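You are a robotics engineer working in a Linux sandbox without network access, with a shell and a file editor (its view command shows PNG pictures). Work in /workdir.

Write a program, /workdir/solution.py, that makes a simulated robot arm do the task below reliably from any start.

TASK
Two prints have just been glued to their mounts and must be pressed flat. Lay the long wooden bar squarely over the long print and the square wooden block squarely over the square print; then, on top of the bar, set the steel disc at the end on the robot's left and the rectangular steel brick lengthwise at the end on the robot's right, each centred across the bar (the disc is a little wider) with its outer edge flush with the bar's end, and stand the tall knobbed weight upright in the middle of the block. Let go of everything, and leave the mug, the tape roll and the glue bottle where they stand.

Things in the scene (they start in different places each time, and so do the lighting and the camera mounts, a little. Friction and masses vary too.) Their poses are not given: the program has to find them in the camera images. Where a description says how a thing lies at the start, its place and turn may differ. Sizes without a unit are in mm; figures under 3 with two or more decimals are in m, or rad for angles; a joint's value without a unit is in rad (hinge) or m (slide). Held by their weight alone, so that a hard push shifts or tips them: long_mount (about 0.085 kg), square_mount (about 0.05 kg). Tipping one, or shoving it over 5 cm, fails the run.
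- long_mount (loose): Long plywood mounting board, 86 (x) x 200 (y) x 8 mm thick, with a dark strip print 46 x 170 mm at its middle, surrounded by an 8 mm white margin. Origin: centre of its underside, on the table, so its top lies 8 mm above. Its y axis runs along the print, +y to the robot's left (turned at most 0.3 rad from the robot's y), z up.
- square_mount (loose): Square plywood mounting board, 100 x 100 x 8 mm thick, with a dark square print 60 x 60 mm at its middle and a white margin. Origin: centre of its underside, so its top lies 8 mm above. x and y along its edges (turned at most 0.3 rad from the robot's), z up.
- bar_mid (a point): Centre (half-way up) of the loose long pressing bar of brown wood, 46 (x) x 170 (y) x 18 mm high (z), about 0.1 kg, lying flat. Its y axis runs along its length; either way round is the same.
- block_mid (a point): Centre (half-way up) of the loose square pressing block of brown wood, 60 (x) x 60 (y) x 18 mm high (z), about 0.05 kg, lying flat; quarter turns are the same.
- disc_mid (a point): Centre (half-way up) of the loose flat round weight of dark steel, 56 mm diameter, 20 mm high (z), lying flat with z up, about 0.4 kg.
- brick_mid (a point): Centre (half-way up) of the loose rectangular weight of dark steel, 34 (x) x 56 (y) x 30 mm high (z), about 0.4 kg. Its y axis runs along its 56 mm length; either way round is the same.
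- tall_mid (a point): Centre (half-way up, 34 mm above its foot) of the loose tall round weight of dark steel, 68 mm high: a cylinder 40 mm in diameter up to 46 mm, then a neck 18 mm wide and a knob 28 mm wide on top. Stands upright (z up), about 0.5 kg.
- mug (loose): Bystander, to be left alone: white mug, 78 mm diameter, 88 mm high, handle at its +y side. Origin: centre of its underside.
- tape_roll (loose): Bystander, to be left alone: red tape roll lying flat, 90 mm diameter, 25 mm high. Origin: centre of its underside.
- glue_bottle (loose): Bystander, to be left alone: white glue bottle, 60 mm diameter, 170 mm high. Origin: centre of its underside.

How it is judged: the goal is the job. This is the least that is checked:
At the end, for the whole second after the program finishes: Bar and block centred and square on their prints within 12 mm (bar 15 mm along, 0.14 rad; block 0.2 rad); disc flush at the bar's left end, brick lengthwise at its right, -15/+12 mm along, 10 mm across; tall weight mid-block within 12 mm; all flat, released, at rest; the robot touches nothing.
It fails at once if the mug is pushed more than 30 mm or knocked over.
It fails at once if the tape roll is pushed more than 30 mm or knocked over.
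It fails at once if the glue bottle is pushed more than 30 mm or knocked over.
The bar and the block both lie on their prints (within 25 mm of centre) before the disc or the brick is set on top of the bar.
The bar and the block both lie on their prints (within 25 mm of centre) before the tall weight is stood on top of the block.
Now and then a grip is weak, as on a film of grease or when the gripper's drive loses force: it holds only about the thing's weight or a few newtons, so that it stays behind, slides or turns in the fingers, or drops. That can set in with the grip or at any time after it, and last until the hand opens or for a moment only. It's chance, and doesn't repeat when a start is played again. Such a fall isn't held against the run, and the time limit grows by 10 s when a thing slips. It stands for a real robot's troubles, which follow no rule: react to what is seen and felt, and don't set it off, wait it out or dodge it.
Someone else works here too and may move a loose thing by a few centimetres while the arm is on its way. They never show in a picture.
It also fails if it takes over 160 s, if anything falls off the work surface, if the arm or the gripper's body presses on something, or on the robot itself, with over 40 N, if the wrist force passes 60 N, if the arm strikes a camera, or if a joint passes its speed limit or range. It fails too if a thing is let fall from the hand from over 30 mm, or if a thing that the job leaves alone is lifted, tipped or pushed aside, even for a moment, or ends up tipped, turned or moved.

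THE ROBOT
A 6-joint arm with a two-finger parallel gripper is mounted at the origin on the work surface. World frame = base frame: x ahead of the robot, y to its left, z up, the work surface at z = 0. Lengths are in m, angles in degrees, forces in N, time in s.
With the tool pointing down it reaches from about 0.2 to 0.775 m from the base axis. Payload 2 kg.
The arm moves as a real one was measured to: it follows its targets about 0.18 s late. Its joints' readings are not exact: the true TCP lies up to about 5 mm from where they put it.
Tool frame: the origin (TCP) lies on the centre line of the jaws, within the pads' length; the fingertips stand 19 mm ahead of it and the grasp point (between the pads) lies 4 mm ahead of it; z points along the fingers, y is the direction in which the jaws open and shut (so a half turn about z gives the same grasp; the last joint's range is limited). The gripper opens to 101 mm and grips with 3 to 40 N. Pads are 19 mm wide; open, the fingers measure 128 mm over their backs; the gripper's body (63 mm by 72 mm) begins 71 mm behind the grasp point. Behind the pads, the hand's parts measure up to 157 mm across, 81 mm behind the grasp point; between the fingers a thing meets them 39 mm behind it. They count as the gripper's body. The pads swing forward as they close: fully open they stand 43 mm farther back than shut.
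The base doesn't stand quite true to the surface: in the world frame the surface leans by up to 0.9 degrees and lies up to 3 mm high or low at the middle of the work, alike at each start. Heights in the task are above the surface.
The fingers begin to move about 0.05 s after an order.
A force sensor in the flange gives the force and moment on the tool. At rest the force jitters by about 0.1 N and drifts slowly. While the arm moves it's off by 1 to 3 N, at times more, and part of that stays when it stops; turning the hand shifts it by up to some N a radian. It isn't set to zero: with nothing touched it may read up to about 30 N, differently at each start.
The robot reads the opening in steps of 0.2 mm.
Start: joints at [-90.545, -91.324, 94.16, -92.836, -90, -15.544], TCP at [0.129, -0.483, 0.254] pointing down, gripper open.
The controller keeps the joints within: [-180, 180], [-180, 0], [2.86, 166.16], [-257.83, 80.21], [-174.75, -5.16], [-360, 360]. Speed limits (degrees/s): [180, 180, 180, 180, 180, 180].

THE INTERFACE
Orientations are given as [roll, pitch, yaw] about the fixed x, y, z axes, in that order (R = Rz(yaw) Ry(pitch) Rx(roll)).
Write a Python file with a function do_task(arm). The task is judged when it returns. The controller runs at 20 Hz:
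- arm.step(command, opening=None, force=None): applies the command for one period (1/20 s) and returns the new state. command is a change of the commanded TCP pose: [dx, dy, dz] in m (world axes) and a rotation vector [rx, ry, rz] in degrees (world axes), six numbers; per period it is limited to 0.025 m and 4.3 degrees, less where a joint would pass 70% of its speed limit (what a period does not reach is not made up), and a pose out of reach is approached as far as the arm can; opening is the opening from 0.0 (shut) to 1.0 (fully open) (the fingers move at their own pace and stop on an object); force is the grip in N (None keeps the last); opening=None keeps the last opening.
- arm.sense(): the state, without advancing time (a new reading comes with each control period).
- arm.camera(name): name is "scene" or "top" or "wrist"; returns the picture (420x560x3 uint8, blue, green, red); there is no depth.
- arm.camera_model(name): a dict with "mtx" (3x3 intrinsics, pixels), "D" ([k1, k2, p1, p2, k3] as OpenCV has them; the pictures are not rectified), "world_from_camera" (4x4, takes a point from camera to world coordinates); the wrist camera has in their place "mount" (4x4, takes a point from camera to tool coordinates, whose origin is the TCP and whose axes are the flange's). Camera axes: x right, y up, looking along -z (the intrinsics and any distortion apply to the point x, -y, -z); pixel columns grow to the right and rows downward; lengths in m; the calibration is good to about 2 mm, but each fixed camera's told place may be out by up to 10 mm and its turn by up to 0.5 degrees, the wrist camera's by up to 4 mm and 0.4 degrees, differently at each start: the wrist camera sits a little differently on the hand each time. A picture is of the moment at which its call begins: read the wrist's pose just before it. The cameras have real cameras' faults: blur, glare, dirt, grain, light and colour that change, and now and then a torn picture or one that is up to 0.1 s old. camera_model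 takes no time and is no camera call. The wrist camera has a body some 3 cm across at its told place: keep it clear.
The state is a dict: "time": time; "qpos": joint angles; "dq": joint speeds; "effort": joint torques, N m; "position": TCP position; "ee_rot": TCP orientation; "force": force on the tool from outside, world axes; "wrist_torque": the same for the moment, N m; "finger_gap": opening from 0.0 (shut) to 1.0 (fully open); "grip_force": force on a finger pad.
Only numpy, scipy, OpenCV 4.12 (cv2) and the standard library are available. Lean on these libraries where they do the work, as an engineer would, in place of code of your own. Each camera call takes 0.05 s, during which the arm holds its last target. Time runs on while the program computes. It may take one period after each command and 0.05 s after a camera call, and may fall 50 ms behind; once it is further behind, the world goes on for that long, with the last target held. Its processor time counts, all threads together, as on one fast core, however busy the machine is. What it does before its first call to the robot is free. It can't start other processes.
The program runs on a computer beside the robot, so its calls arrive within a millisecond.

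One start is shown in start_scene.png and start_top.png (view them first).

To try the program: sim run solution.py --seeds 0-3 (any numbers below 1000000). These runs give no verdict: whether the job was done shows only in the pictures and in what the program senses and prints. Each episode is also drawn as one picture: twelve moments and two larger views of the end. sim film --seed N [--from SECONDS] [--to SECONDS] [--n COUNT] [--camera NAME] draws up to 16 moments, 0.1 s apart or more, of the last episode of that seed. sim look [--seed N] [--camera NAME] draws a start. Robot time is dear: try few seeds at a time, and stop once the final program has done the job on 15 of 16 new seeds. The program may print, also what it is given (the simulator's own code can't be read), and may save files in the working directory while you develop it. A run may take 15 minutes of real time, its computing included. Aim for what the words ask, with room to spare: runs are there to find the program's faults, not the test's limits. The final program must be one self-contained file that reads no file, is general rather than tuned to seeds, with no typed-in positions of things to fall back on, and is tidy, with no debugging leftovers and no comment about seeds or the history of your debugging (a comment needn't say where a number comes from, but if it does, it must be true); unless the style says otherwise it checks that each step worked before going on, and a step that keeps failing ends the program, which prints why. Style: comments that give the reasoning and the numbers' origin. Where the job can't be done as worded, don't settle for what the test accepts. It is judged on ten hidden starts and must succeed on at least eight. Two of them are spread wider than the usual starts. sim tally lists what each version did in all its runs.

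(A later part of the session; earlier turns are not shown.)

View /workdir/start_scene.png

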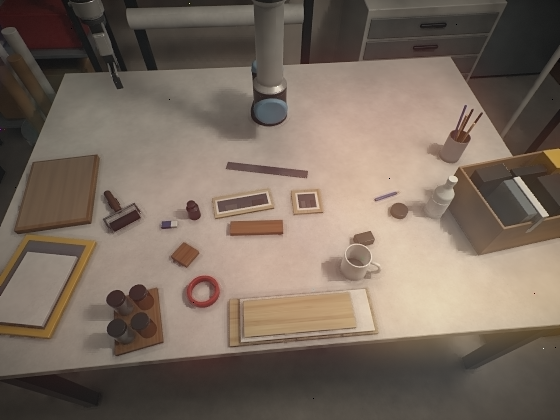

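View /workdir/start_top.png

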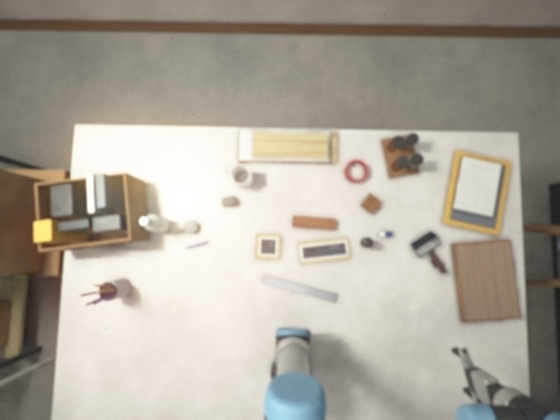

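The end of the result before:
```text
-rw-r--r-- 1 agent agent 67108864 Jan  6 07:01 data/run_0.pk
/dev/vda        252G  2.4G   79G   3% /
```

```bash
cd /workdir; cat dev/vision.py dev/control.py dev/rec.py > dev/try.py; for s in 1 22 20; do sim run dev/try.py --seeds $s > /tmp/o$s; cat /tmp/o$s | cut -c1-200; done
```

```text
seed 1: ran (75.41 s, 2.51 s of it while the program computed)
  peaks (forces smoothed over 0.04 s; joint_speed as a share of its limit): {'wrist_N': 12.13, 'joint_speed': 0.63}
  printed:
      11.0 s  found long_mount (0.393, -0.202), square_mount (0.420, 0.051), bar (0.565, -0.060), tape (0.759, -0.247), mug (0.735, 0.241), bottle (0.524, 0.511), block (0.529, 0.394), disc (0.516, 0.
             bar (565.0,-59.9,0,-0.070 s0.42) (564.3,-59.0,0,-0.079 s0.41) (564.3,-59.0,0,-0.079 s0.41)
             bar (564.3,-59.0,0,-0.079 s0.41) (563.8,-59.3,0,-0.085 s0.40) (563.8,-59.3,0,-0.085 s0.40)
             grip Grip(turn=1.5707963267948966, width=np.float64(0.046), gap=np.float64(0.064), height=0.015203510351035105) 1.5004444207596244 0.03
             long_mount (392.7,-201.5,0,0.271 s0.44) (392.3,-203.6,0,0.286 s0.32) (392.3,-203.6,0,0.286 s0.32)
             contact 0.6
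             long_mount (392.3,-203.6,0,0.286 s0.32) (400.1,-194.9,0,0.274 s0.33) (397.5,-196.1,0,0.219 s0.29)
             bar (392.3,-203.6,8,0.271 s0.00) (391.5,-202.3,8,0.283 s0.41) (391.5,-202.3,8,0.283 s0.41)
      24.2 s  set the bar down, 11.3 mm from its goal
             bar (391.5,-202.3,8,0.283 s0.41) (391.7,-202.7,8,0.284 s0.40) (391.7,-202.7,8,0.284 s0.40)
             bar (391.7,-202.7,8,0.284 s0.40) (391.6,-202.0,8,0.284 s0.43) (391.6,-202.0,8,0.284 s0.43)
             grip Grip(turn=1.5707963267948966, width=np.float64(0.046), gap=np.float64(0.064), height=0.015203510351035105) 1.8536642357229018 0.03
             long_mount (400.1,-194.9,0,0.274 s0.33) (391.8,-204.0,0,0.287 s0.32) (391.2,-201.2,0,0.289 s0.34)
      30.9 s  the long_mount is 12 mm from where it was
             long_mount (391.8,-204.0,0,0.287 s0.32) (392.2,-203.8,0,0.289 s0.36) (392.2,-203.8,0,0.289 s0.36)
             contact 0.5
             long_mount (392.2,-203.8,0,0.289 s0.36) (400.6,-196.1,0,0.276 s0.30) (397.2,-196.7,0,0.215 s0.30)
             bar (392.2,-203.8,8,0.287 s0.00) (392.2,-204.2,8,0.284 s0.42) (392.2,-204.2,8,0.284 s0.42)
      36.6 s  set the bar down, 11.7 mm from its goal
             bar (392.2,-204.2,8,0.284 s0.42) (392.4,-204.0,8,0.282 s0.40) (392.4,-204.0,8,0.282 s0.40)
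             bar (392.4,-204.0,8,0.282 s0.40) (392.6,-204.0,8,0.284 s0.41) (392.6,-204.0,8,0.284 s0.41)
             grip Grip(turn=1.5707963267948966, width=np.float64(0.046), gap=np.float64(0.064), height=0.015203510351035105) 1.855002003166092 0.03
             long_mount (400.6,-196.1,0,0.276 s0.30) (392.0,-204.2,0,0.286 s0.32) (391.9,-204.2,0,0.287 s0.33)
             long_mount (392.0,-204.2,0,0.286 s0.32) (392.4,-204.1,0,0.290 s0.36) (392.4,-204.1,0,0.290 s0.36)
             contact 0.5
             long_mount (392.4,-204.1,0,0.290 s0.36) (400.6,-195.8,0,0.274 s0.33) (399.4,-195.3,0,0.232 s0.31)
             bar (392.4,-204.1,8,0.286 s0.00) (392.5,-204.3,8,0.286 s0.41) (392.5,-204.3,8,0.286 s0.41)
      49.0 s  set the bar down, 11.7 mm from its goal
             bar (392.5,-204.3,8,0.286 s0.41) (392.6,-204.3,8,0.286 s0.42) (392.6,-204.3,8,0.286 s0.42)
             bar (392.6,-204.3,8,0.286 s0.42) (392.7,-204.3,8,0.288 s0.43) (392.7,-204.3,8,0.288 s0.43)
             grip Grip(turn=1.5707963267948966, width=np.float64(0.046), gap=np.float64(0.064), height=0.015203510351035105) 1.8566731426757155 0.03
             long_mount (400.6,-195.8,0,0.274 s0.33) (392.2,-204.4,0,0.287 s0.32) (392.2,-204.3,0,0.288 s0.32)
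             long_mount (392.2,-204.4,0,0.287 s0.32) (392.6,-204.2,0,0.289 s0.36) (392.6,-204.2,0,0.289 s0.36)
             contact 0.5
             long_mount (392.6,-204.2,0,0.289 s0.36) (400.7,-195.9,0,0.275 s0.33) (398.1,-202.6,0,0.217 s0.24)
             bar (392.6,-204.2,8,0.287 s0.00) (392.4,-204.1,8,0.286 s0.41) (392.4,-204.1,8,0.286 s0.41)
      61.4 s  set the bar down, 11.7 mm from its goal
             bar (392.4,-204.1,8,0.286 s0.41) (392.5,-204.0,8,0.287 s0.42) (392.5,-204.0,8,0.287 s0.42)
             bar (392.5,-204.0,8,0.287 s0.42) (392.8,-204.0,8,0.287 s0.42) (392.8,-204.0,8,0.287 s0.42)
             grip Grip(turn=1.5707963267948966, width=np.float64(0.046), gap=np.float64(0.064), height=0.015203510351035105) 1.8563263602673525 0.03
             long_mount (400.7,-195.9,0,0.275 s0.33) (392.5,-204.6,0,0.289 s0.34) (392.5,-204.5,0,0.290 s0.33)
             long_mount (392.5,-204.6,0,0.289 s0.34) (392.8,-204.5,0,0.291 s0.35) (392.8,-204.5,0,0.291 s0.35)
             contact 0.5
             long_mount (392.8,-204.5,0,0.291 s0.35) (400.7,-195.8,0,0.274 s0.33) (398.3,-203.0,0,0.218 s0.24)
             bar (392.8,-204.5,8,0.289 s0.00) (392.7,-204.4,8,0.283 s0.42) (392.7,-204.4,8,0.283 s0.42)
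      73.9 s  set the bar down, 11.8 mm from its goal
      73.9 s  stopping: the bar is still not in place after five tries
    saved run 0
seed 1 drawn, picture: /workdir/pics/film_15_1.png
1 run
seed 22: ran (75.73 s, 2.52 s of it while the program computed)
  peaks (forces smoothed over 0.04 s; joint_speed as a share of its limit): {'wrist_N': 11.79, 'joint_speed': 0.58}
  printed:
      11.6 s  found long_mount (0.457, -0.085), square_mount (0.572, 0.083), bar (0.687, 0.033), tape (0.751, -0.268), mug (0.735, 0.224), bottle (0.528, 0.468), block (0.399, -0.439), disc (0.545, -0
             bar (687.4,33.2,0,-0.014 s0.43) (687.8,33.2,0,-0.014 s0.46) (687.8,33.2,0,-0.014 s0.46)
             long_mount (457.0,-85.1,0,0.091 s0.54) (447.9,-85.7,0,0.084 s0.35) (450.5,-85.2,0,0.025 s0.31)
             bar (687.8,33.2,0,-0.014 s0.46) (687.8,33.2,0,-0.013 s0.45) (687.8,33.2,0,-0.013 s0.45)
             grip Grip(turn=1.5707963267948966, width=np.float64(0.046), gap=np.float64(0.064), height=0.015203510351035105) 1.556491596297768 0.010663680184988852
             long_mount (447.9,-85.7,0,0.084 s0.35) (446.9,-86.3,0,0.104 s0.34) (446.9,-86.3,0,0.104 s0.34)
             square_mount (572.4,82.5,0,0.203 s0.58) (563.6,81.1,0,0.201 s0.42) (563.5,80.8,0,0.206 s0.43)
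             contact 0.5
             long_mount (446.9,-86.3,0,0.104 s0.34) (457.4,-81.7,0,0.092 s0.31) (457.7,-85.3,0,0.092 s0.32)
             bar (446.9,-86.3,8,0.084 s0.00) (442.4,-84.1,8,0.085 s0.46) (444.5,-84.1,8,0.082 s0.45)
      25.1 s  set the bar down, 15.2 mm from its goal
             bar (442.4,-84.1,8,0.085 s0.46) (441.1,-84.3,8,0.066 s0.47) (441.1,-84.3,8,0.066 s0.47)
             bar (441.1,-84.3,8,0.066 s0.47) (443.8,-84.2,8,0.063 s0.46) (443.8,-84.2,8,0.063 s0.46)
             grip Grip(turn=1.5707963267948966, width=np.float64(0.046), gap=np.float64(0.064), height=0.015203510351035105) 1.6560066246668623 0.03
             long_mount (457.4,-81.7,0,0.092 s0.31) (448.3,-86.3,0,0.089 s0.31) (448.4,-86.3,0,0.091 s0.31)
             long_mount (448.3,-86.3,0,0.089 s0.31) (447.7,-86.4,0,0.098 s0.32) (447.7,-86.4,0,0.098 s0.32)
             contact 0.6
             long_mount (447.7,-86.4,0,0.098 s0.32) (457.9,-85.4,0,0.092 s0.32) (457.9,-85.4,0,0.092 s0.32)
             bar (447.7,-86.4,8,0.089 s0.00) (444.7,-85.9,8,0.078 s0.46) (442.2,-86.2,8,0.102 s0.48)
      37.5 s  set the bar down, 13.2 mm from its goal
             bar (444.7,-85.9,8,0.078 s0.46) (443.8,-86.0,8,0.068 s0.46) (443.8,-86.0,8,0.068 s0.46)
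             bar (443.8,-86.0,8,0.068 s0.46) (444.4,-86.0,8,0.069 s0.46) (444.4,-86.0,8,0.069 s0.46)
             grip Grip(turn=1.5707963267948966, width=np.float64(0.046), gap=np.float64(0.064), height=0.015203510351035105) 1.6484578296551051 0.03
             long_mount (457.9,-85.4,0,0.092 s0.32) (448.6,-86.5,0,0.086 s0.28) (448.2,-86.5,0,0.092 s0.29)
             long_mount (448.6,-86.5,0,0.086 s0.28) (447.9,-86.5,0,0.095 s0.32) (447.9,-86.5,0,0.095 s0.32)
             contact 0.7
             long_mount (447.9,-86.5,0,0.095 s0.32) (457.8,-81.9,0,0.091 s0.30) (458.1,-85.5,0,0.091 s0.33)
             bar (447.9,-86.5,8,0.086 s0.00) (445.1,-86.5,8,0.080 s0.46) (444.1,-86.6,8,0.087 s0.45)
      49.8 s  set the bar down, 13.5 mm from its goal
             bar (445.1,-86.5,8,0.080 s0.46) (444.5,-86.6,8,0.078 s0.45) (444.5,-86.6,8,0.078 s0.45)
             bar (444.5,-86.6,8,0.078 s0.45) (444.3,-86.6,8,0.078 s0.45) (444.3,-86.6,8,0.078 s0.45)
             grip Grip(turn=1.5707963267948966, width=np.float64(0.046), gap=np.float64(0.064), height=0.015203510351035105) 1.6511310977833538 0.03
             long_mount (457.8,-81.9,0,0.091 s0.30) (448.7,-86.6,0,0.086 s0.31) (448.2,-86.6,0,0.094 s0.30)
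             long_mount (448.7,-86.6,0,0.086 s0.31) (448.1,-86.7,0,0.096 s0.32) (448.1,-86.7,0,0.096 s0.32)
             contact 0.7
             long_mount (448.1,-86.7,0,0.096 s0.32) (457.7,-78.7,0,0.090 s0.27) (458.0,-82.1,0,0.089 s0.30)
      62.0 s  the long_mount is 12 mm from where it was
             bar (448.1,-86.7,8,0.086 s0.00) (445.6,-86.8,8,0.081 s0.46) (445.8,-86.6,8,0.087 s0.44)
      62.0 s  set the bar down, 14.5 mm from its goal
             bar (445.6,-86.8,8,0.081 s0.46) (445.0,-86.8,8,0.076 s0.46) (445.0,-86.8,8,0.076 s0.46)
             bar (445.0,-86.8,8,0.076 s0.46) (445.6,-86.8,8,0.081 s0.44) (445.6,-86.8,8,0.081 s0.44)
             grip Grip(turn=1.5707963267948966, width=np.float64(0.046), gap=np.float64(0.064), height=0.015203510351035105) 1.651981600550395 0.03
             long_mount (457.7,-78.7,0,0.090 s0.27) (448.8,-86.8,0,0.085 s0.30) (448.9,-86.7,0,0.086 s0.30)
             long_mount (448.8,-86.8,0,0.085 s0.30) (448.2,-86.7,0,0.095 s0.32) (448.2,-86.7,0,0.095 s0.32)
             contact 0.7
             long_mount (448.2,-86.7,0,0.095 s0.32) (457.9,-78.9,0,0.089 s0.28) (458.1,-81.0,0,0.088 s0.30)
      74.2 s  the long_mount is 13 mm from where it was
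             bar (448.2,-86.7,8,0.085 s0.00) (445.8,-86.8,8,0.082 s0.44) (446.0,-86.6,8,0.087 s0.44)
      74.2 s  set the bar down, 14.5 mm from its goal
      74.2 s  stopping: the bar is still not in place after five tries
    saved run 1
seed 22 drawn, picture: /workdir/pics/film_16_22.png
1 run
seed 20: ran (105.0 s, 4.45 s of it while the program computed)
  peaks (forces smoothed over 0.04 s; joint_speed as a share of its limit): {'wrist_N': 11.76, 'joint_speed': 0.56}; upsets: ['bar was moved 26 mm at 6.7 s']
  printed:
      11.3 s  found long_mount (0.489, -0.242), square_mount (0.464, 0.216), bar (0.598, 0.033), tape (0.686, -0.274), mug (0.733, 0.252), bottle (0.542, 0.498), block (0.615, 0.290), disc (0.380, 0.4
             bar (597.6,33.2,0,-0.087 s0.32) (586.6,39.8,0,-0.107 s0.23) (575.1,40.8,0,-0.082 s0.49)
      14.9 s  the bar is 24 mm from where it was
             bar (575.1,40.8,0,-0.082 s0.49) (575.0,40.6,0,-0.084 s0.47) (575.0,40.6,0,-0.084 s0.47)
             grip Grip(turn=1.5707963267948966, width=np.float64(0.046), gap=np.float64(0.064), height=0.015203510351035105) 1.4884922453560874 0.03
             long_mount (489.0,-242.1,0,0.014 s0.60) (489.6,-240.8,0,0.017 s0.28) (489.6,-240.8,0,0.017 s0.28)
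             contact 0.5
             long_mount (489.6,-240.8,0,0.017 s0.28) (489.5,-240.9,0,0.017 s0.29) (500.4,-234.1,0,0.006 s0.35)
      25.5 s  the long_mount is 13 mm from where it was
             bar (489.6,-240.8,8,0.014 s0.00) (489.3,-240.2,8,0.012 s0.43) (489.3,-240.2,8,0.012 s0.43)
      25.5 s  set the bar down, 12.7 mm from its goal
             bar (489.3,-240.2,8,0.012 s0.43) (489.2,-240.2,8,0.013 s0.42) (489.2,-240.2,8,0.013 s0.42)
             bar (489.2,-240.2,8,0.013 s0.42) (489.4,-240.4,8,0.010 s0.41) (489.4,-240.4,8,0.010 s0.41)
             grip Grip(turn=1.5707963267948966, width=np.float64(0.046), gap=np.float64(0.064), height=0.015203510351035105) 1.582767155663602 0.03
             long_mount (500.4,-234.1,0,0.006 s0.35) (490.1,-238.7,0,0.016 s0.27) (488.2,-239.1,0,-0.025 s0.22)
             long_mount (490.1,-238.7,0,0.016 s0.27) (489.9,-240.7,0,0.020 s0.26) (489.9,-240.6,0,0.020 s0.26)
             contact -2.9
             long_mount (489.9,-240.7,0,0.020 s0.26) (489.6,-240.9,0,0.016 s0.29) (489.6,-240.9,0,0.016 s0.29)
             bar (489.9,-240.7,8,0.016 s0.00) (489.7,-240.2,8,0.016 s0.43) (489.7,-240.2,8,0.016 s0.43)
      38.6 s  set the bar down, 0.7 mm from its goal
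             block (614.9,290.5,0,0.450 s0.48) (614.6,291.0,0,0.472 s0.56) (614.6,291.0,0,0.472 s0.56)
             block (614.6,291.0,0,0.472 s0.56) (614.0,291.9,0,0.466 s0.47) (614.0,291.9,0,0.466 s0.47)
             grip Grip(turn=1.5707963267948966, width=np.float64(0.06), gap=np.float64(0.078), height=0.010790947666195193) 2.020317509778898 0.023730013847611357
             square_mount (463.9,215.7,0,0.292 s0.65) (464.1,216.0,0,0.285 s0.42) (464.1,216.0,0,0.285 s0.42)
             contact 0.4
             square_mount (464.1,216.0,0,0.285 s0.42) (464.4,215.3,0,0.287 s0.32) (464.5,215.0,0,0.283 s0.33)
             block (464.1,216.0,8,0.292 s0.00) (464.1,216.6,8,0.282 s0.48) (464.1,216.6,8,0.282 s0.48)
      51.2 s  set the block down, 1.3 mm from its goal
             disc (379.9,443.0,0,0.000 s0.66) (380.0,443.0,0,0.000 s0.66) (380.0,443.0,0,0.000 s0.66)
             disc (380.0,443.0,0,0.000 s0.66) (380.0,443.2,0,0.000 s0.64) (380.0,443.2,0,0.000 s0.64)
             grip Grip(turn=2.356194490192345, width=np.float64(0.056), gap=np.float64(0.074), height=0.012063932107496464) 2.356194490192345 0.006378100890395219
             long_mount (489.6,-240.9,0,0.016 s0.29) (489.6,-241.3,0,0.020 s0.29) (489.4,-241.4,0,0.015 s0.30)
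             bar (489.7,-240.2,8,0.016 s0.43) (489.4,-240.5,8,0.020 s0.41) (489.4,-240.5,8,0.020 s0.41)
             contact 0.5
             bar (489.4,-240.5,8,0.020 s0.41) (489.5,-240.4,8,0.015 s0.39) (489.5,-240.4,8,0.015 s0.39)
             disc (488.3,-183.5,26,0.016 s0.00) (487.5,-182.3,26,0.016 s0.36) (487.5,-182.3,26,0.016 s0.36)
      66.0 s  set the disc down, 1.6 mm from its goal
             brick (397.4,-413.4,0,0.218 s0.51) (397.4,-413.5,0,0.231 s0.55) (397.4,-413.5,0,0.231 s0.55)
             brick (397.4,-413.5,0,0.231 s0.55) (397.4,-413.6,0,0.236 s0.58) (397.4,-413.6,0,0.236 s0.58)
             grip Grip(turn=3.141592653589793, width=np.float64(0.056), gap=np.float64(0.074), height=0.012063932107496464) 3.3597626831820384 0.026866956388192968
             long_mount (489.6,-241.3,0,0.020 s0.29) (488.4,-240.6,0,0.013 s0.35) (488.7,-240.6,0,0.020 s0.32)
             bar (489.5,-240.4,8,0.015 s0.39) (488.8,-240.7,8,0.007 s0.41) (488.8,-240.7,8,0.007 s0.41)
             contact 0.5
             bar (488.8,-240.7,8,0.007 s0.41) (489.1,-240.9,8,0.011 s0.42) (489.1,-240.9,8,0.011 s0.42)
             brick (489.2,-297.7,26,0.015 s0.00) (488.2,-296.6,26,-0.011 s0.32) (488.2,-296.6,26,-0.011 s0.32)
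      79.8 s  set the brick down, 2.0 mm from its goal
             tall (501.9,-464.9,0,0.000 s0.47) (501.8,-465.0,0,0.000 s0.48) (501.8,-465.0,0,0.000 s0.48)
             tall (501.8,-465.0,0,0.000 s0.48) (501.8,-464.9,0,0.000 s0.50) (501.8,-464.9,0,0.000 s0.50)
             grip Grip(turn=3.141592653589793, width=np.float64(0.04), gap=np.float64(0.057999999999999996), height=0.036000000000000004) 3.141592653589793 0.03
             square_mount (464.4,215.3,0,0.287 s0.32) (463.8,215.6,0,0.287 s0.38) (463.8,215.6,0,0.287 s0.38)
             block (464.1,216.6,8,0.282 s0.48) (464.0,215.6,8,0.264 s0.46) (464.0,215.6,8,0.264 s0.46)
             contact 0.4
             block (464.0,215.6,8,0.264 s0.46) (463.9,215.5,8,0.264 s0.45) (463.9,215.5,8,0.264 s0.45)
             tall (464.0,215.6,26,0.282 s0.00) (464.7,215.6,26,0.282 s0.38) (464.7,215.6,26,0.282 s0.38)
      96.5 s  set the tall down, 0.8 mm from its goal
             long_mount (488.4,-240.6,0,0.013 s0.35) (489.9,-239.8,0,0.011 s0.22) (489.9,-239.9,0,0.011 s0.23)
             square_mount (463.8,215.6,0,0.287 s0.38) (464.7,215.1,0,0.285 s0.37) (464.7,215.1,0,0.285 s0.37)
             bar (489.1,-240.9,8,0.011 s0.42) (489.4,-240.8,8,0.012 s0.32) (489.4,-240.8,8,0.012 s0.32)
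             block (463.9,215.5,8,0.264 s0.45) (464.0,215.2,8,0.245 s0.44) (464.0,215.2,8,0.245 s0.44)
             disc (487.5,-182.3,26,0.016 s0.36) (488.2,-182.2,26,0.016 s0.42) (488.2,-182.2,26,0.016 s0.42)
             brick (488.2,-296.6,26,-0.011 s0.32) (488.4,-296.3,26,-0.007 s0.30) (488.4,-296.3,26,-0.007 s0.30)
             tall (464.7,215.6,26,0.282 s0.38) (464.7,215.6,26,0.282 s0.39) (464.7,215.6,26,0.282 s0.39)
             long_mount (488.4,-240.6,0,0.013 s0.35) (490.0,-239.9,0,0.012 s0.23) (489.9,-241.8,0,0.013 s0.24)
             square_mount (464.7,215.1,0,0.285 s0.37) (464.7,215.0,0,0.287 s0.37) (464.7,215.0,0,0.287 s0.37)
             bar (489.4,-240.8,8,0.012 s0.32) (489.4,-240.8,8,0.011 s0.32) (489.4,-240.8,8,0.011 s0.32)
             block (464.0,215.2,8,0.245 s0.44) (464.0,215.1,8,0.245 s0.45) (464.0,215.1,8,0.245 s0.45)
             disc (488.2,-182.2,26,0.016 s0.42) (488.2,-182.2,26,0.016 s0.43) (488.2,-182.2,26,0.016 s0.43)
             brick (488.4,-296.3,26,-0.007 s0.30) (488.4,-296.2,26,-0.005 s0.32) (488.4,-296.2,26,-0.005 s0.32)
             tall (464.7,215.6,26,0.282 s0.39) (464.7,215.6,26,0.282 s0.40) (464.7,215.6,26,0.282 s0.40)
             long_mount (488.4,-240.6,0,0.013 s0.35) (490.0,-239.9,0,0.012 s0.23) (489.9,-239.9,0,0.012 s0.23)
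             square_mount (464.7,215.0,0,0.287 s0.37) (464.7,215.0,0,0.286 s0.37) (464.7,215.0,0,0.286 s0.37)
             bar (489.4,-240.8,8,0.011 s0.32) (489.4,-240.8,8,0.011 s0.33) (489.4,-240.8,8,0.011 s0.33)
             block (464.0,215.1,8,0.245 s0.45) (464.0,215.0,8,0.246 s0.45) (464.0,215.0,8,0.246 s0.45)
             disc (488.2,-182.2,26,0.016 s0.43) (488.3,-182.2,26,0.016 s0.43) (488.3,-182.2,26,0.016 s0.43)
             brick (488.4,-296.2,26,-0.005 s0.32) (488.4,-296.2,26,-0.004 s0.32) (488.4,-296.2,26,-0.004 s0.32)
             tall (464.7,215.6,26,0.282 s0.40) (464.7,215.7,26,0.282 s0.39) (464.7,215.7,26,0.282 s0.39)
     103.4 s  stopping: the last look does not confirm that everything is in place
    saved run 2
seed 20 drawn, picture: /workdir/pics/film_17_20.png
1 run
```

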